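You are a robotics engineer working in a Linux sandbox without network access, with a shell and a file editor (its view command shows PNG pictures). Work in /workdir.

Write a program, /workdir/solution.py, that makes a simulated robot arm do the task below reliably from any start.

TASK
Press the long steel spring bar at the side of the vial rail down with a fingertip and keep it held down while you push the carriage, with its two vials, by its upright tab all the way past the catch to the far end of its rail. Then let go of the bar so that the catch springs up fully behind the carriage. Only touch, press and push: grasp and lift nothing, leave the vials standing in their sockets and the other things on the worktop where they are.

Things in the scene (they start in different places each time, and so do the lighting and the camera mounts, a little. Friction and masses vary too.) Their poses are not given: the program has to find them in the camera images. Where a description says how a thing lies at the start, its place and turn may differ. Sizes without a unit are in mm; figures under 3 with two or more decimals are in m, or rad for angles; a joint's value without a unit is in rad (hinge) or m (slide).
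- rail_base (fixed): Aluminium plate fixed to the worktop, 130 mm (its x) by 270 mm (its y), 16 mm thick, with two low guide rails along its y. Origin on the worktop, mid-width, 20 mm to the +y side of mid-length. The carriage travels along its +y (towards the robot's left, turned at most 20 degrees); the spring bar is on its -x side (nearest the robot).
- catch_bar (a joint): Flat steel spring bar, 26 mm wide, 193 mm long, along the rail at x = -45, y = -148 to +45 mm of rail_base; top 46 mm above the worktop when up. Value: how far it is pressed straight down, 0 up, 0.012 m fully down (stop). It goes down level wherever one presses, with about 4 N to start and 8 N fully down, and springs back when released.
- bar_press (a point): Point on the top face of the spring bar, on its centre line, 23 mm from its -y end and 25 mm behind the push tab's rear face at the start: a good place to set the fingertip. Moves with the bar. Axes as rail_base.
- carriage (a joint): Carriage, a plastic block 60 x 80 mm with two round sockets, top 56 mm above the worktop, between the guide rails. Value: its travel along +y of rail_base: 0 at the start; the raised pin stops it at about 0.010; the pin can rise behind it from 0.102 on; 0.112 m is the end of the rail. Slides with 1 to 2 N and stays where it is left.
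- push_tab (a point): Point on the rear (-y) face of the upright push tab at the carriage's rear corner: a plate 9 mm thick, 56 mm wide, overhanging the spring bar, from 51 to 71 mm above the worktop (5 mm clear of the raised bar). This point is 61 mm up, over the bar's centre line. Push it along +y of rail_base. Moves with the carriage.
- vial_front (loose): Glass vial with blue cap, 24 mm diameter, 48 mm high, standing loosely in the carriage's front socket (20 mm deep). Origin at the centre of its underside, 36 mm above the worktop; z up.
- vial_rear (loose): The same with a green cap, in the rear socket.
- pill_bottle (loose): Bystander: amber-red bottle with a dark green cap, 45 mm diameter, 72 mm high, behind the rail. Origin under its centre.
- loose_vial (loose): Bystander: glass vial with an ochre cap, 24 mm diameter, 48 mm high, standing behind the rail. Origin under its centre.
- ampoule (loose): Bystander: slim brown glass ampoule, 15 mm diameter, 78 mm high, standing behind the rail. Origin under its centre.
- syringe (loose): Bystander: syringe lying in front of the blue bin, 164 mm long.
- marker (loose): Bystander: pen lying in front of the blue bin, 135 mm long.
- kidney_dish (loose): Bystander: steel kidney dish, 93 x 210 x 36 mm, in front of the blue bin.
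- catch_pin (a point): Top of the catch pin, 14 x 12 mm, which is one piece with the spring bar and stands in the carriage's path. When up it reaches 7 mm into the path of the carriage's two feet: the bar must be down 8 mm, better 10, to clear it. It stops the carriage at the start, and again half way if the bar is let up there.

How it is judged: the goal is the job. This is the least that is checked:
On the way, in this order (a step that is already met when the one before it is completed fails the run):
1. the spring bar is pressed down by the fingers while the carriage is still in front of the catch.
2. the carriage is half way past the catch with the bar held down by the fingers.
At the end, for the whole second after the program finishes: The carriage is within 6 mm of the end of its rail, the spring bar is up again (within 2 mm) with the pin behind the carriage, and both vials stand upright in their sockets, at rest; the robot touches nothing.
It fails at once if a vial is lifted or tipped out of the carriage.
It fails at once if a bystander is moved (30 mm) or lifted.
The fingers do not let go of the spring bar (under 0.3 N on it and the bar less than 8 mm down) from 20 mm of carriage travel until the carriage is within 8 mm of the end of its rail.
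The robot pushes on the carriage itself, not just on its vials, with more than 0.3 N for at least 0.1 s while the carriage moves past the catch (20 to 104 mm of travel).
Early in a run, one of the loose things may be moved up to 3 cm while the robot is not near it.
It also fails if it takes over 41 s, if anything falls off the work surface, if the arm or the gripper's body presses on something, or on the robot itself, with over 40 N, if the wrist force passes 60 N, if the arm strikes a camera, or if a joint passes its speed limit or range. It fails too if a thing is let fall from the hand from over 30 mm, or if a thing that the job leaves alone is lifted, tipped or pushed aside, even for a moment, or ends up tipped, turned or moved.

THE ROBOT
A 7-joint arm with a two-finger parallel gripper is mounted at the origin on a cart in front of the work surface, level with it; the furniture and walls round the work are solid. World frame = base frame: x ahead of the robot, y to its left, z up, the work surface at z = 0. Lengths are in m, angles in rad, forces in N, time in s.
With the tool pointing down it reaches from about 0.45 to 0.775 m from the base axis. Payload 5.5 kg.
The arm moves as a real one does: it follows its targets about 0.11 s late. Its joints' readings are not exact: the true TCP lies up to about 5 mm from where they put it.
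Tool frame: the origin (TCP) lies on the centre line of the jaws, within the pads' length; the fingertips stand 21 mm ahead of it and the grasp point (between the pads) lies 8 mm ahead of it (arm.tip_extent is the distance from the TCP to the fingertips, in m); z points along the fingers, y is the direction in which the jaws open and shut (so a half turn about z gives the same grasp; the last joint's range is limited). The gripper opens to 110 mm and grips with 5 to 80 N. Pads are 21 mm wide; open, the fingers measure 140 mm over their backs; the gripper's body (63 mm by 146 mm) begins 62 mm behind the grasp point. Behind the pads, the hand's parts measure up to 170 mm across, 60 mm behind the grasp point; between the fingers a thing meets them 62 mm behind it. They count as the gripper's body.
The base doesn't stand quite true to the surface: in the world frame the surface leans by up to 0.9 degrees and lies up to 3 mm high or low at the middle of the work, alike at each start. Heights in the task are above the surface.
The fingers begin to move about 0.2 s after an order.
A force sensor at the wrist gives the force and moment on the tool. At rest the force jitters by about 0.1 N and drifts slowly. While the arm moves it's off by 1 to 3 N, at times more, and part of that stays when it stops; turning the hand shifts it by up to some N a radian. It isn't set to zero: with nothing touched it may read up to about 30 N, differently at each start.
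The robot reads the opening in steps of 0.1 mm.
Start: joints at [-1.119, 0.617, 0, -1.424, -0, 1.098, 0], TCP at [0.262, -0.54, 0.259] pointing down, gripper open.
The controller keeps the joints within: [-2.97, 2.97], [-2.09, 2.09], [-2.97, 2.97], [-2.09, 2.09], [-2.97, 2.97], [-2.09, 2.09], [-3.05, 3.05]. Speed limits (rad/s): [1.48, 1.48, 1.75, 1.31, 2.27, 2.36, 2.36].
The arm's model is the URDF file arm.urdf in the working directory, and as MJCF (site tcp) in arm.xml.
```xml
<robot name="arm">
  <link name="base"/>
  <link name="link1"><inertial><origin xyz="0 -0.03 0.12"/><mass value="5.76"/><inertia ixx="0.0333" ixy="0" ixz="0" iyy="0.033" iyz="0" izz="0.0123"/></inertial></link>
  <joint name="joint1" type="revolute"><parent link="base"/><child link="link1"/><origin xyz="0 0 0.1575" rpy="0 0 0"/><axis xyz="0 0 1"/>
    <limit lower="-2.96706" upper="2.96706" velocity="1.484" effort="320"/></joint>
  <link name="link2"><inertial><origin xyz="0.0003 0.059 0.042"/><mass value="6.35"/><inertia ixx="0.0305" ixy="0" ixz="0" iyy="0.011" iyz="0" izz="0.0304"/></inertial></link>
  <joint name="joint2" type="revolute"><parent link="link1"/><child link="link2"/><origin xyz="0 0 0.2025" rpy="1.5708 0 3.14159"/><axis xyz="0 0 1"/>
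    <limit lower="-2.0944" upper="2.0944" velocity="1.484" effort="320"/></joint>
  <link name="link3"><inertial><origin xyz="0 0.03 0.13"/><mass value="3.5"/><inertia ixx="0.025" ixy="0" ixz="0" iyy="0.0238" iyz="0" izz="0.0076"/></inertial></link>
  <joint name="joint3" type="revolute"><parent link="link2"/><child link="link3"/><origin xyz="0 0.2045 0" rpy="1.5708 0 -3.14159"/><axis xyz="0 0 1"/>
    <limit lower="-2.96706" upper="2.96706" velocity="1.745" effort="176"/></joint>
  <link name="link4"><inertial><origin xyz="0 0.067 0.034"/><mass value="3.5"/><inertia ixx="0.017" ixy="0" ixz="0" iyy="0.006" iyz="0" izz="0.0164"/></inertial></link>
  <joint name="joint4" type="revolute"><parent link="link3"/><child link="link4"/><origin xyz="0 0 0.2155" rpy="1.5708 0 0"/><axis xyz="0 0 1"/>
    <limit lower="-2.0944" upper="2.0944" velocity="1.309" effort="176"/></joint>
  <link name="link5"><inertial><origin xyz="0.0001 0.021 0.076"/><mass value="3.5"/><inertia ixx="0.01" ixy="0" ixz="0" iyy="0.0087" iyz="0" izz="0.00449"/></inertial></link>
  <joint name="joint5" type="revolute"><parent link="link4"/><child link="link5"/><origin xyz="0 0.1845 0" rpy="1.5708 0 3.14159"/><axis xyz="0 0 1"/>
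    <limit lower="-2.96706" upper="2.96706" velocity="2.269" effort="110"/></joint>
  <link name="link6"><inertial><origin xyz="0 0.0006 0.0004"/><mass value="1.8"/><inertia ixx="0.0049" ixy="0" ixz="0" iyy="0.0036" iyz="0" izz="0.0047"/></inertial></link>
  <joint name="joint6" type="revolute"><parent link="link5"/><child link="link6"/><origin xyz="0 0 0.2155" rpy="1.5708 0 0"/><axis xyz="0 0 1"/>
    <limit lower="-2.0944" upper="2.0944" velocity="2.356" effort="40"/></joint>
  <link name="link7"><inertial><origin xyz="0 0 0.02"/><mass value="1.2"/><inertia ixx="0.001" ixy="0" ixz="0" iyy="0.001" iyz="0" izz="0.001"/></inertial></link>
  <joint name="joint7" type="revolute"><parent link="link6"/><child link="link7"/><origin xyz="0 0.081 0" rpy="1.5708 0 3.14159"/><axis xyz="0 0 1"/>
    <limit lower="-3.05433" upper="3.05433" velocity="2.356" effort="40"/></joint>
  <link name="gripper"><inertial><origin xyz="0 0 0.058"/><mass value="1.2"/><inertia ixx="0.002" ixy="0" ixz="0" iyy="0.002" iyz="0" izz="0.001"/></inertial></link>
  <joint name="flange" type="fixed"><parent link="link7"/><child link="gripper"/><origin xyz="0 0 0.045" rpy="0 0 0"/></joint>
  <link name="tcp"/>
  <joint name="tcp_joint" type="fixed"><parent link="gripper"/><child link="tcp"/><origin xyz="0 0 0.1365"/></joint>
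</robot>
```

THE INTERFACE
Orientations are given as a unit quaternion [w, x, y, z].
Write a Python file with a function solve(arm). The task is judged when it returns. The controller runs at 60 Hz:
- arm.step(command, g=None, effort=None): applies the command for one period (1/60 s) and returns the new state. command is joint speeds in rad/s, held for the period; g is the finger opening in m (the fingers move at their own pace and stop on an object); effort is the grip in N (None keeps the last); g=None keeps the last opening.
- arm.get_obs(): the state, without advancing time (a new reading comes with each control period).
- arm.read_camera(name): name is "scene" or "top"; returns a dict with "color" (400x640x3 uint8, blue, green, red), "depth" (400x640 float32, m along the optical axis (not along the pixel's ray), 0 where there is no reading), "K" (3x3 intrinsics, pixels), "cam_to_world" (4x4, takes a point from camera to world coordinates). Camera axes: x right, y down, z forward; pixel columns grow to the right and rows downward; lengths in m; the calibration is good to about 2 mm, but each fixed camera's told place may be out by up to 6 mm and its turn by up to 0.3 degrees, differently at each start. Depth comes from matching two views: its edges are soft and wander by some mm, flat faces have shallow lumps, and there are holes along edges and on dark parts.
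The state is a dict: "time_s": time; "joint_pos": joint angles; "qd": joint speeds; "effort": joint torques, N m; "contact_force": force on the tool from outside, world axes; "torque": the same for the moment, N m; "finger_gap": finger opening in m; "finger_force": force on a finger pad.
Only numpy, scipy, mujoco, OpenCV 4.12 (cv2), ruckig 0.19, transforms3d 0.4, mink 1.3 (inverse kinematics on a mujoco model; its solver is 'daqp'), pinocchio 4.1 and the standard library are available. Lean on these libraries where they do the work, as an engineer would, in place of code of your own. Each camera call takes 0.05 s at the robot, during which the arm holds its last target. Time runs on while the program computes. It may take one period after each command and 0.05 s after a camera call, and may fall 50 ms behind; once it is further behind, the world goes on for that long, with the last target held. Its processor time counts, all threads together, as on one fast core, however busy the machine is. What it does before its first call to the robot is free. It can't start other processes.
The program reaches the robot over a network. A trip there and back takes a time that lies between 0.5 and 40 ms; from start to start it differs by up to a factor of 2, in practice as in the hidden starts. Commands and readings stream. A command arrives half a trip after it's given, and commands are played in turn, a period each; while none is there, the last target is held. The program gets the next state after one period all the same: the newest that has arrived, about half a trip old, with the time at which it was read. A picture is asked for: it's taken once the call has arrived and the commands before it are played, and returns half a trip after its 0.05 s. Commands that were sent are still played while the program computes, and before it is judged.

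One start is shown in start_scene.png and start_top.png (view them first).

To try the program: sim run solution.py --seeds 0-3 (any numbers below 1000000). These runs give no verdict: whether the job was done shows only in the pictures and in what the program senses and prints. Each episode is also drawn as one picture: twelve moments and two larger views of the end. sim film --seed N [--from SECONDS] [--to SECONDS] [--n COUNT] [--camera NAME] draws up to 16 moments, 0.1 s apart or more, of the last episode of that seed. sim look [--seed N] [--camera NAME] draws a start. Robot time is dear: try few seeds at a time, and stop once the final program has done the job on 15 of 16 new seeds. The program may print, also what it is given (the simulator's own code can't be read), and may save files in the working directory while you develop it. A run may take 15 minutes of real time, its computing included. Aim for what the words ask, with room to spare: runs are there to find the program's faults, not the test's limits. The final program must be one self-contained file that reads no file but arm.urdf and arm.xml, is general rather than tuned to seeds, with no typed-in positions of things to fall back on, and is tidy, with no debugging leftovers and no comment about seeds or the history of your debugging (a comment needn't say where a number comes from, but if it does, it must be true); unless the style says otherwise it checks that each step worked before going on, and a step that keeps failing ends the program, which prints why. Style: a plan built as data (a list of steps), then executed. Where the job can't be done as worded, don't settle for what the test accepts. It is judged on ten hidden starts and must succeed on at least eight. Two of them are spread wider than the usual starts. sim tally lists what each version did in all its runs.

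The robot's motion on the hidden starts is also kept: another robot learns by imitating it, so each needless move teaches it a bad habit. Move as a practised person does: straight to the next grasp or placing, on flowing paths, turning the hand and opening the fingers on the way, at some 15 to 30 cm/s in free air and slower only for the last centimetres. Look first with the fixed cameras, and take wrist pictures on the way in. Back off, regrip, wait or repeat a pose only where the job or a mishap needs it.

View /workdir/start_scene.png

View /workdir/start_top.png

```bash
cd /workdir; ls -la; cat arm.xml; sim --help; nproc
```

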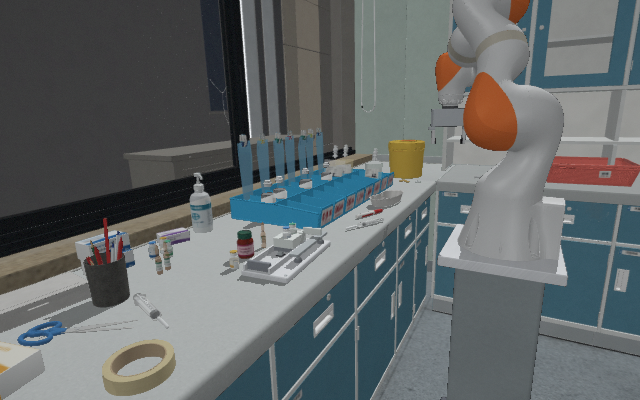

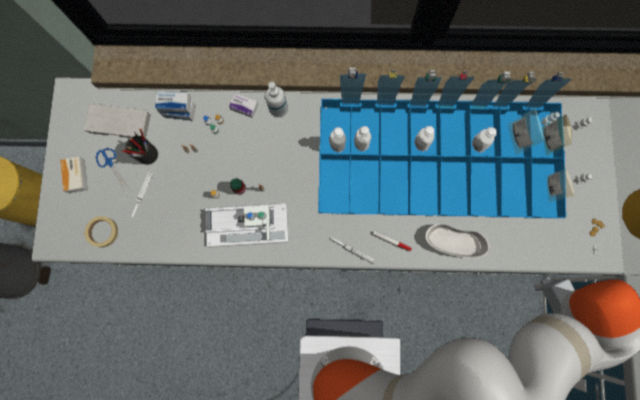

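```text
total 748
drwxr-xr-x  3 agent agent   4096 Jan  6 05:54 .
drwxr-xr-x 23 root  root    4096 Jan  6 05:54 ..
-rw-r--r--  1 agent agent   3287 Jan  1  1970 arm.urdf
-rw-r--r--  1 agent agent   2241 Jan  1  1970 arm.xml
drwxr-xr-x  2 agent agent   4096 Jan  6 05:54 pics
-rw-r--r--  1 agent agent 353048 Jan  1  1970 start_scene.png
-rw-r--r--  1 agent agent 387633 Jan  1  1970 start_top.png
<mujoco model="arm">
  <compiler angle="radian" eulerseq="XYZ"/>
  <worldbody>
    <body name="link1" pos="0 0 0.1575" euler="0 0 0">
      <joint name="joint1" axis="0 0 1" range="-2.96706 2.96706" armature="6.61"/>
      <inertial pos="0 -0.03 0.12" mass="5.76" fullinertia="0.0333 0.033 0.0123 0 0 0"/>
      <body name="link2" pos="0 0 0.2025" euler="1.5708 0 3.14159">
        <joint name="joint2" axis="0 0 1" range="-2.0944 2.0944" armature="6.61"/>
        <inertial pos="0.0003 0.059 0.042" mass="6.35" fullinertia="0.0305 0.011 0.0304 0 0 0"/>
        <body name="link3" pos="0 0.2045 0" euler="1.5708 0 -3.14159">
          <joint name="joint3" axis="0 0 1" range="-2.96706 2.96706" armature="3.13"/>
          <inertial pos="0 0.03 0.13" mass="3.5" fullinertia="0.025 0.0238 0.0076 0 0 0"/>
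          <body name="link4" pos="0 0 0.2155" euler="1.5708 0 0">
            <joint name="joint4" axis="0 0 1" range="-2.0944 2.0944" armature="3.13"/>
            <inertial pos="0 0.067 0.034" mass="3.5" fullinertia="0.017 0.006 0.0164 0 0 0"/>
            <body name="link5" pos="0 0.1845 0" euler="1.5708 0 3.14159">
              <joint name="joint5" axis="0 0 1" range="-2.96706 2.96706" armature="1.76"/>
              <inertial pos="0.0001 0.021 0.076" mass="3.5" fullinertia="0.01 0.0087 0.00449 0 0 0"/>
              <body name="link6" pos="0 0 0.2155" euler="1.5708 0 0">
                <joint name="joint6" axis="0 0 1" range="-2.0944 2.0944" armature="0.514"/>
                <inertial pos="0 0.0006 0.0004" mass="1.8" fullinertia="0.0049 0.0036 0.0047 0 0 0"/>
                <body name="link7" pos="0 0.081 0" euler="1.5708 0 3.14159">
                  <joint name="joint7" axis="0 0 1" range="-3.05433 3.05433" armature="0.504"/>
                  <inertial pos="0 0 0.02" mass="1.2" fullinertia="0.001 0.001 0.001 0 0 0"/>
                  <body name="gripper" pos="0 0 0.045" euler="0 0 0">
                    <inertial pos="0 0 0.058" mass="1.2" diaginertia="0.002 0.002 0.001"/>
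                    <site name="tcp" pos="0 0 0.1365"/>
                  </body>
                </body>
              </body>
            </body>
          </body>
        </body>
      </body>
    </body>
  </worldbody>
</mujoco>usage: sim [-h] {run,look,film,tally} ...

positional arguments:
  {run,look,film,tally}

options:
  -h, --help            show this help message and exit
4
```

```bash
cd /workdir; sim run --help; sim look --help; sim film --help; mkdir -p dev; cat > dev/grab.py <<'E'
import numpy as np, time, os
def solve(arm):
    o=arm.get_obs(); print(o, arm.tip_extent, [a for a in dir(arm) if not a.startswith('_')])
    d={}
    for i in range(4):
        for n in ('top','scene'):
            c=arm.read_camera(n)
            for k,v in c.items(): d[f'{n}{i}_{k}']=v
    k=0
    while os.path.exists(f'dev/cap{k}.npz'): k+=1
    np.savez_compressed(f'dev/cap{k}.npz',**d)
    print(k,d['top0_K'],d['top0_cam_to_world'],d['scene0_K'],d['scene0_cam_to_world'])
E
sim run dev/grab.py --seeds 0-0; ls dev pics
```

```text
usage: sim run [-h] [--seeds SEEDS] [--film] program

positional arguments:
  program

options:
  -h, --help     show this help message and exit
  --seeds SEEDS
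  --film
usage: sim look [-h] [--seed SEED] [--camera CAMERA]

options:
  -h, --help       show this help message and exit
  --seed SEED
  --camera CAMERA
usage: sim film [-h] [--seed SEED] [--from START] [--to STOP] [--n N]
                [--camera CAMERA]

options:
  -h, --help       show this help message and exit
  --seed SEED
  --from START
  --to STOP
  --n N
  --camera CAMERA
seed 0: ran (1.99 s, 0.28 s of it while the program computed)
  peaks (forces smoothed over 0.04 s; joint_speed as a share of its limit): {'wrist_N': 0.03, 'joint_speed': 0.0}
  printed:
    {'time_s': 0.0, 'joint_pos': array([-1.11900975e+00,  6.17294771e-01,  1.86741565e-05, -1.42439595e+00,
            1.27586088e-07,  1.09827601e+00,  1.81240056e-05]), 'qd': array([-2.75309211e-03, -8.74419975e-04, -2.13204285e-03, -7.77463194e-05,
            8.74192938e-04,  3.30492666e-03,  5.83451574e-04]), 'effort': array([ 4.53314510e-01, -6.00317694e+01, -2.71164943e-01,  2.46956725e+01,
           -6.08640019e-01,  2.61629853e-03,  6.89031920e-03]), 'contact_force': array([  8.08025727,  15.79796515, -26.47866823]), 'torque': array([ 0.57088003, -0.53144073, -0.14603814]), 'finger_force': 0.0, 'finger_gap': 0.11052300000000001} 0.021 ['MotionError', 'get_obs', 'read_camera', 'step', 'tip_extent']
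    0 [[492.96759975   0.         325.58499893]
     [  0.         492.96759975 205.01409481]
     [  0.           0.           1.        ]] [[ 2.58687522e-03 -9.82212377e-01  1.87755571e-01  2.86600454e-01]
     [-9.99995457e-01 -2.83143008e-03 -1.03433521e-03  8.52059144e-02]
     [ 1.54755362e-03 -1.87752042e-01 -9.82215239e-01  1.63572137e+00]
     [ 0.00000000e+00  0.00000000e+00  0.00000000e+00  1.00000000e+00]] [[372.25667508   0.         322.5782205 ]
     [  0.         372.25667508 201.4627463 ]
     [  0.           0.           1.        ]] [[-0.87619563 -0.1057909   0.47020155 -0.03870506]
     [-0.48163913  0.22755158 -0.84631201  1.11693693]
     [-0.01746299 -0.96800236 -0.25033274  0.3741197 ]
     [ 0.          0.          0.          1.        ]]
1 run
dev:
cap0.npz
grab.py

pics:
```

```bash
cd /workdir; sim run dev/grab.py --seeds 1-5 | grep seed; ls dev pics; cat > dev/v.py <<'E'
import numpy as np, cv2,sys
def cloud(d,p):
    D=d[p+'_depth'];K=d[p+'_K'];T=d[p+'_cam_to_world']
    v,u=np.mgrid[:400,:640]
    P=np.stack([(u-K[0,2])/K[0,0]*D,(v-K[1,2])/K[1,1]*D,D],-1)
    return P@T[:3,:3].T+T[:3,3],D>0
if __name__=='__main__':
  rows=[]
  for k in range(3):
    d=np.load(f'dev/cap{k}.npz')
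    row=[]
    for p,(x,y) in (('top0',(175,165)),('scene0',(210,195))):
        P,ok=cloud(d,p)
        z=cv2.applyColorMap(np.clip((P[...,2]+.01)/.09*255,0,255).astype('u1'),cv2.COLORMAP_TURBO);z[~ok]=0
        for im in (d[p+'_color'],z): row.append(cv2.resize(im[y:y+110,x:x+150],None,fx=3.3,fy=3.3,interpolation=cv2.INTER_NEAREST))
    rows.append(np.hstack(row))
  cv2.imwrite('dev/a.png',np.vstack(rows))
E
python dev/v.py
```

View /workdir/dev/a.png

```text
seed 1: ran (2.02 s, 0.31 s of it while the program computed)
seed 2: ran (2.35 s, 0.64 s of it while the program computed)
seed 3: ran (2.27 s, 0.56 s of it while the program computed)
seed 4: ran (2.06 s, 0.35 s of it while the program computed)
seed 5: ran (2.2 s, 0.49 s of it while the program computed)
dev:
cap0.npz
cap1.npz
cap2.npz
cap3.npz
cap4.npz
cap5.npz
grab.py

pics:
```

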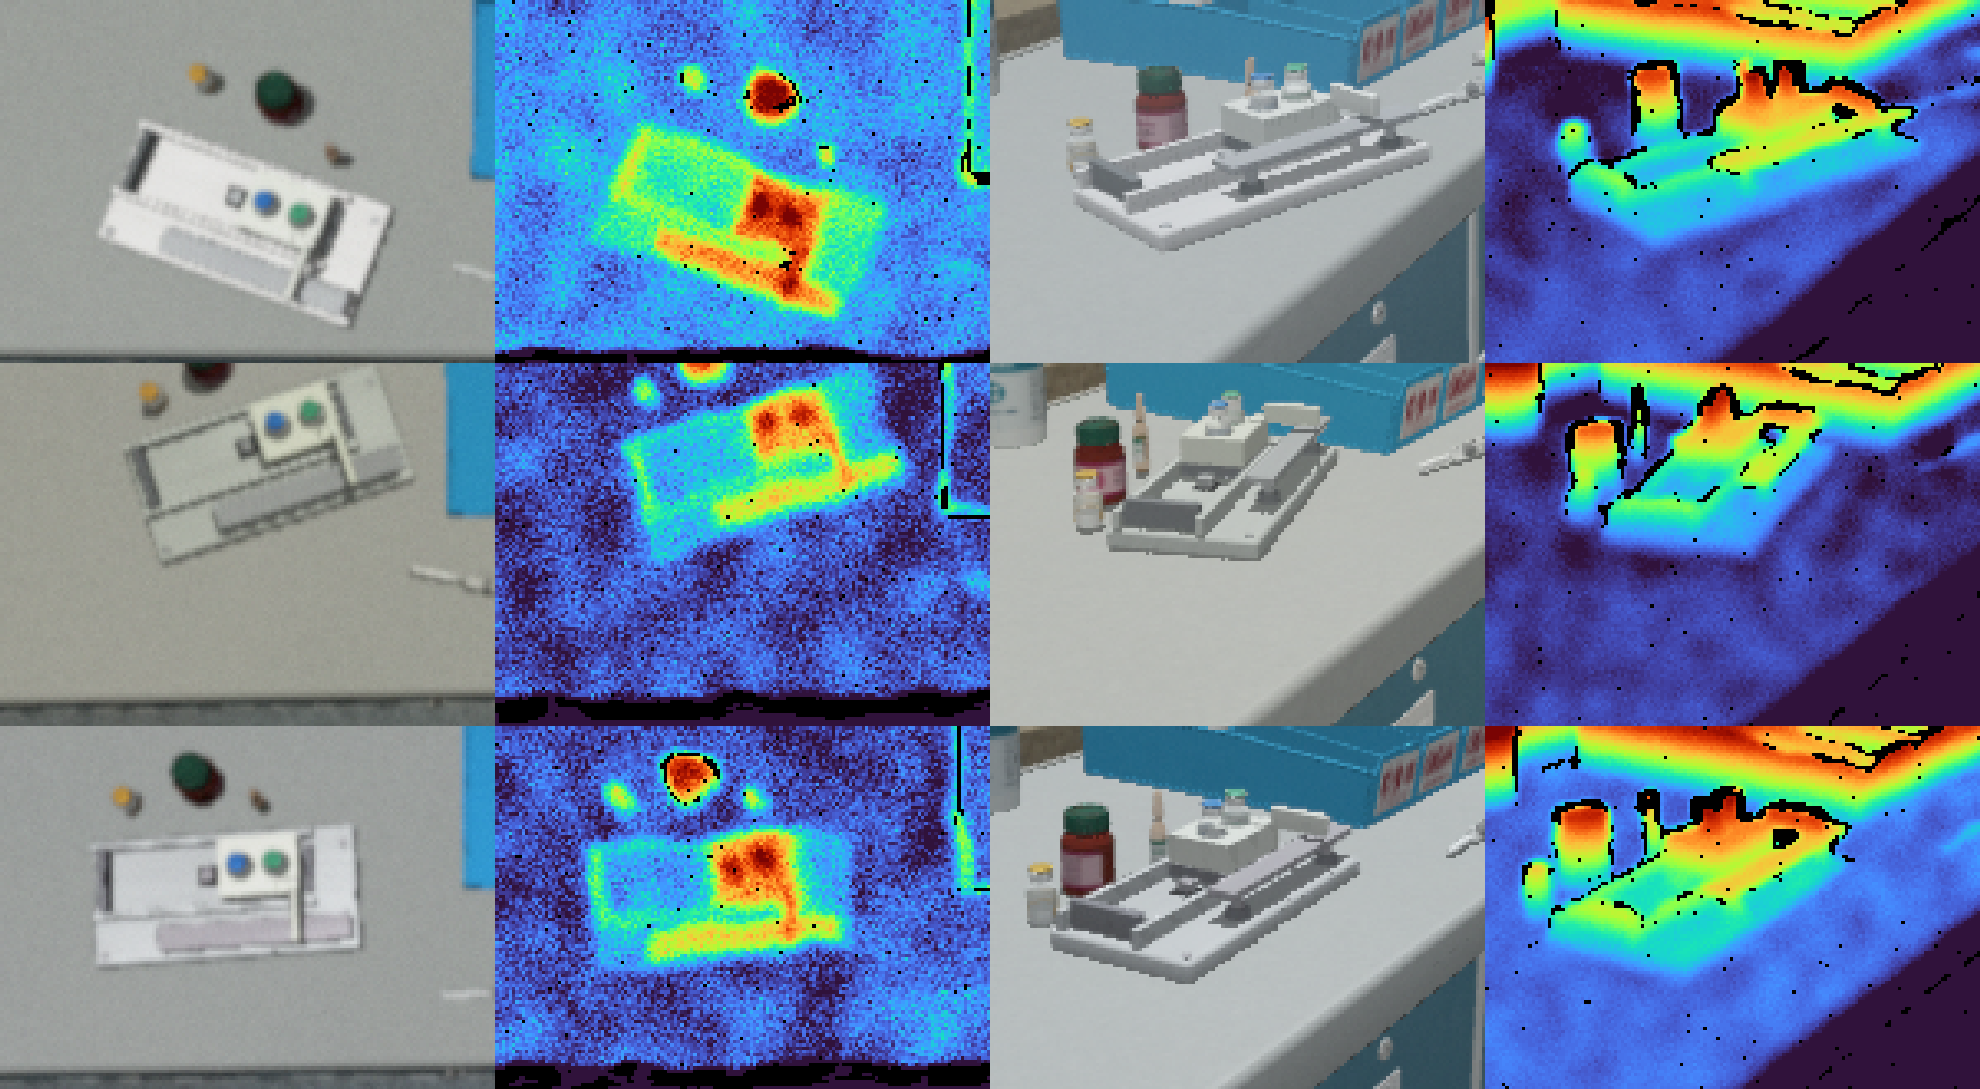

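```bash
cd /workdir; cat > dev/m.py <<'E'
import numpy as np, cv2,sys,time
from v import cloud
from scipy.optimize import least_squares
B=np.array([[-65,65,-155,115,0,16],[-58,-32,-148,45,42,46],[-10,50,-100,-20,16,56],[-61,-5,-100,-91,51,71]])/1e3
def plane(P):
    P=P[np.abs(P[:,2])<.02];k=np.ones(len(P),bool);A=np.c_[P[:,:2],np.ones(len(P))]
    for t in (.012,.008,.006,.005):
        c=np.linalg.lstsq(A[k],P[k,2],rcond=None)[0];k=np.abs(A@c-P[:,2])<t
    return c
def pts(d,n):
    Ps=[cloud(d,f'{n}{i}') for i in range(4)]
    ok=np.all([o for _,o in Ps],0);P=np.mean([p for p,_ in Ps],0)
    C=np.mean([d[f'{n}{i}_color'] for i in range(4)],0)
    ok&=(P[...,0]>.4)&(P[...,0]<.9)&(np.abs(P[...,1]-.2)<.45)
    P=P[ok];c=plane(P);P[:,2]-=P[:,:2]@c[:2]+c[2]
    return P,C[ok],c
def loc(P,p):
    c,s=np.cos(p[2]),np.sin(p[2]);Q=P-[p[0],p[1],p[3]]
    return Q@np.array([[c,-s,0],[s,c,0],[0,0,1]])
def sdf(Q,B):
    c=(B[:,::2]+B[:,1::2])/2;h=(B[:,1::2]-B[:,::2])/2
    q=np.abs(Q[:,None]-c)-h
    return np.minimum((np.linalg.norm(np.maximum(q,0),axis=2)+np.minimum(q.max(2),0)).min(1),Q[:,2])
def coarse(P):
    r=.004;o=np.array([.35,-.3]);H=np.zeros((150,250),'f4');N=H.copy()
    ij=((P[:,:2]-o)/r).astype(int);np.add.at(H,tuple(ij.T),np.clip(P[:,2],-.01,.09));np.add.at(N,tuple(ij.T),1)
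    H=cv2.GaussianBlur(H,(5,5),.8)/(cv2.GaussianBlur(N,(5,5),.8)+1e-6)
    g=np.mgrid[-30:31,-45:46].reshape(2,-1).T*r;best=(9e9,)
    for a in np.radians(np.arange(-30,31,3)):
        Q=loc(np.c_[g,g[:,0]*0],[0,0,a,0]);T=np.zeros(len(g),'f4')
        for b in B:
            m=(Q[:,0]>b[0])&(Q[:,0]<b[1])&(Q[:,1]>b[2])&(Q[:,1]<b[3]);T[m]=np.maximum(T[m],b[5])
        M=((np.abs(Q[:,0])<.08)&(np.abs(Q[:,1]+.02)<.15)).astype('f4')
        S=cv2.matchTemplate(H,T.reshape(61,91),cv2.TM_SQDIFF,mask=M.reshape(61,91))
        i=np.unravel_index(S.argmin(),S.shape)
        if S[i]<best[0]:best=(S[i],*(o+(np.array(i)+[30.5,45.5])*r),a)
    return np.array([*best[1:],0])
def fit(P,p,B):
    Q=loc(P,p);P=P[(np.abs(Q[:,0])<.08)&(np.abs(Q[:,1]+.02)<.15)&(Q[:,2]<.1)]
    return least_squares(lambda p:sdf(loc(P,p),B),p,loss='cauchy',f_scale=.003,x_scale=[1,1,10,1]).x
if __name__=='__main__':
    A={'top':[],'scene':[]}
    for k in range(6):
        d=np.load(f'dev/cap{k}.npz')
        for n in A:
            P,C,c=pts(d,n)
            if n=='top':p0=coarse(P)
            p=fit(P,p0,B);print(k,n,np.round(p*[1e3,1e3,57.3,1e3],1),np.round(c[:2]*57.3,2),round((c@[p[0],p[1],1])*1e3,1))
            Q=loc(P,p);m=(np.abs(Q[:,0])<.09)&(np.abs(Q[:,1]+.02)<.16);A[n].append(np.c_[Q[m],C[m]])
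    rows=[]
    for n in A:
        Q=np.vstack(A[n]);Q=Q[np.argsort(Q[:,2])]
        ims=[np.zeros((540,960,3),'u1') for _ in range(2)]
        col=cv2.applyColorMap(np.clip(Q[:,2]/.09*255,0,255).astype('u1')[:,None],cv2.COLORMAP_TURBO)[:,0]
        for q,c in zip(Q,col):
            u=(int((q[1]+.18)*3000),int((q[0]+.09)*3000))
            cv2.circle(ims[0],u,3,q[3:].tolist(),-1);cv2.circle(ims[1],u,2,c.tolist(),-1)
        for im in ims:
            for y in range(-160,140,20):cv2.putText(im,str(y),((y+180)*3-10,20),0,.4,(255,255,255));cv2.line(im,((y+180)*3,25),((y+180)*3,40),(255,255,255))
            for x in range(-80,90,20):cv2.putText(im,str(x),(0,(x+90)*3+4),0,.4,(255,255,255));cv2.line(im,(28,(x+90)*3),(45,(x+90)*3),(255,255,255))
        rows.append(np.hstack(ims))
        for nm,(y0,y1) in dict(rear=(-.112,-.103),mid=(.0,.04),tab=(-.098,-.093)).items():
            S=Q[(Q[:,1]>y0)&(Q[:,1]<y1)]
            print(n,nm,[(x,int(np.median(S[np.abs(S[:,0]*1e3-x)<2.5,2]*1e3))) for x in range(-70,70,5) if (np.abs(S[:,0]*1e3-x)<2.5).any()])
    cv2.imwrite('dev/a.png',np.vstack(rows))
E
python dev/m.py; sim look --seed 1; sim look --seed 1 --camera x; ls pics
```

View /workdir/dev/a.png

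```text
0 top [512.2 357.3 -20.1   0.8] [-0.39 -0.16] 7.5
0 scene [ 5.048e+02  3.515e+02 -1.940e+01  4.000e-01] [-0.68  0.13] -3.0
1 top [598.8 320.9  16.2   1.5] [-0.39  0.01] -3.3
1 scene [ 6.060e+02  3.135e+02  1.790e+01 -1.000e-01] [-0.37  0.18] -5.9
2 top [ 5.426e+02  3.708e+02  3.500e+00 -5.000e-01] [-0.54 -0.37] -1.9
2 scene [5.455e+02 3.798e+02 4.000e+00 3.000e-01] [-0.29 -0.32] 2.3
3 top [567.2 395.9 -17.2   2.1] [-0.32 -0.02] 3.8
3 scene [560.4 398.2 -16.5   1.3] [-0.36  0.28] -7.4
4 top [540.1 323.  -16.1   1.6] [-0.62 -0.22] -0.9
4 scene [ 5.470e+02  3.204e+02 -1.610e+01  5.000e-01] [-0.77 -0.11] 0.8
5 top [576.  322.   -8.    1.6] [-0.48 -0.13] -6.7
5 scene [ 5.837e+02  3.216e+02 -7.900e+00  4.000e-01] [-0.59 -0.04] 0.6
top rear [(-70, 0), (-65, 7), (-60, 21), (-55, 36), (-50, 44), (-45, 47), (-40, 43), (-35, 39), (-30, 32), (-25, 27), (-20, 24), (-15, 25), (-10, 23), (-5, 20), (0, 21), (5, 21), (10, 22), (15, 21), (20, 20), (25, 21), (30, 21), (35, 22), (40, 20), (45, 22), (50, 23), (55, 21), (60, 17), (65, 8)]
top mid [(-70, 3), (-65, 10), (-60, 21), (-55, 37), (-50, 43), (-45, 44), (-40, 42), (-35, 37), (-30, 29), (-25, 24), (-20, 22), (-15, 22), (-10, 20), (-5, 17), (0, 15), (5, 13), (10, 14), (15, 14), (20, 13), (25, 14), (30, 14), (35, 14), (40, 14), (45, 15), (50, 19), (55, 19), (60, 16), (65, 9)]
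top tab [(-70, 2), (-65, 10), (-60, 29), (-55, 51), (-50, 59), (-45, 60), (-40, 58), (-35, 57), (-30, 54), (-25, 53), (-20, 52), (-15, 55), (-10, 56), (-5, 54), (0, 52), (5, 51), (10, 48), (15, 48), (20, 46), (25, 48), (30, 47), (35, 46), (40, 46), (45, 43), (50, 37), (55, 31), (60, 23), (65, 9)]
scene rear [(-70, 0), (-65, 4), (-60, 12), (-55, 40), (-50, 21), (-45, 16), (-40, 15), (-35, 15), (-30, 17), (-25, 40), (-20, 49), (-15, 60), (-10, 46), (-5, 45), (0, 40), (5, 43), (25, 48), (30, 60), (35, 48)]
scene mid [(-70, 0), (-65, 7), (-60, 14), (-55, 37), (-50, 32), (-45, 28), (-40, 24), (-35, 22), (-30, 19), (-25, 18), (-20, 22), (-15, 27), (-10, 27), (-5, 26), (0, 26), (5, 23), (10, 21), (15, 20), (20, 19), (25, 17), (30, 16), (35, 16), (40, 15), (45, 15), (50, 19), (55, 23), (60, 24), (65, 24)]
scene tab [(-70, -1), (-65, 4), (-60, 48), (-55, 50), (-50, 47), (-45, 51), (-40, 51), (-35, 54), (-30, 46), (-25, 55), (-20, 56), (-15, 54), (-10, 46), (-5, 52), (0, 54), (5, 52), (15, 53), (20, 54), (25, 54), (30, 61)]
picture: /workdir/pics/look_1.png
look_1.png
refused: cameras: scene, top
```

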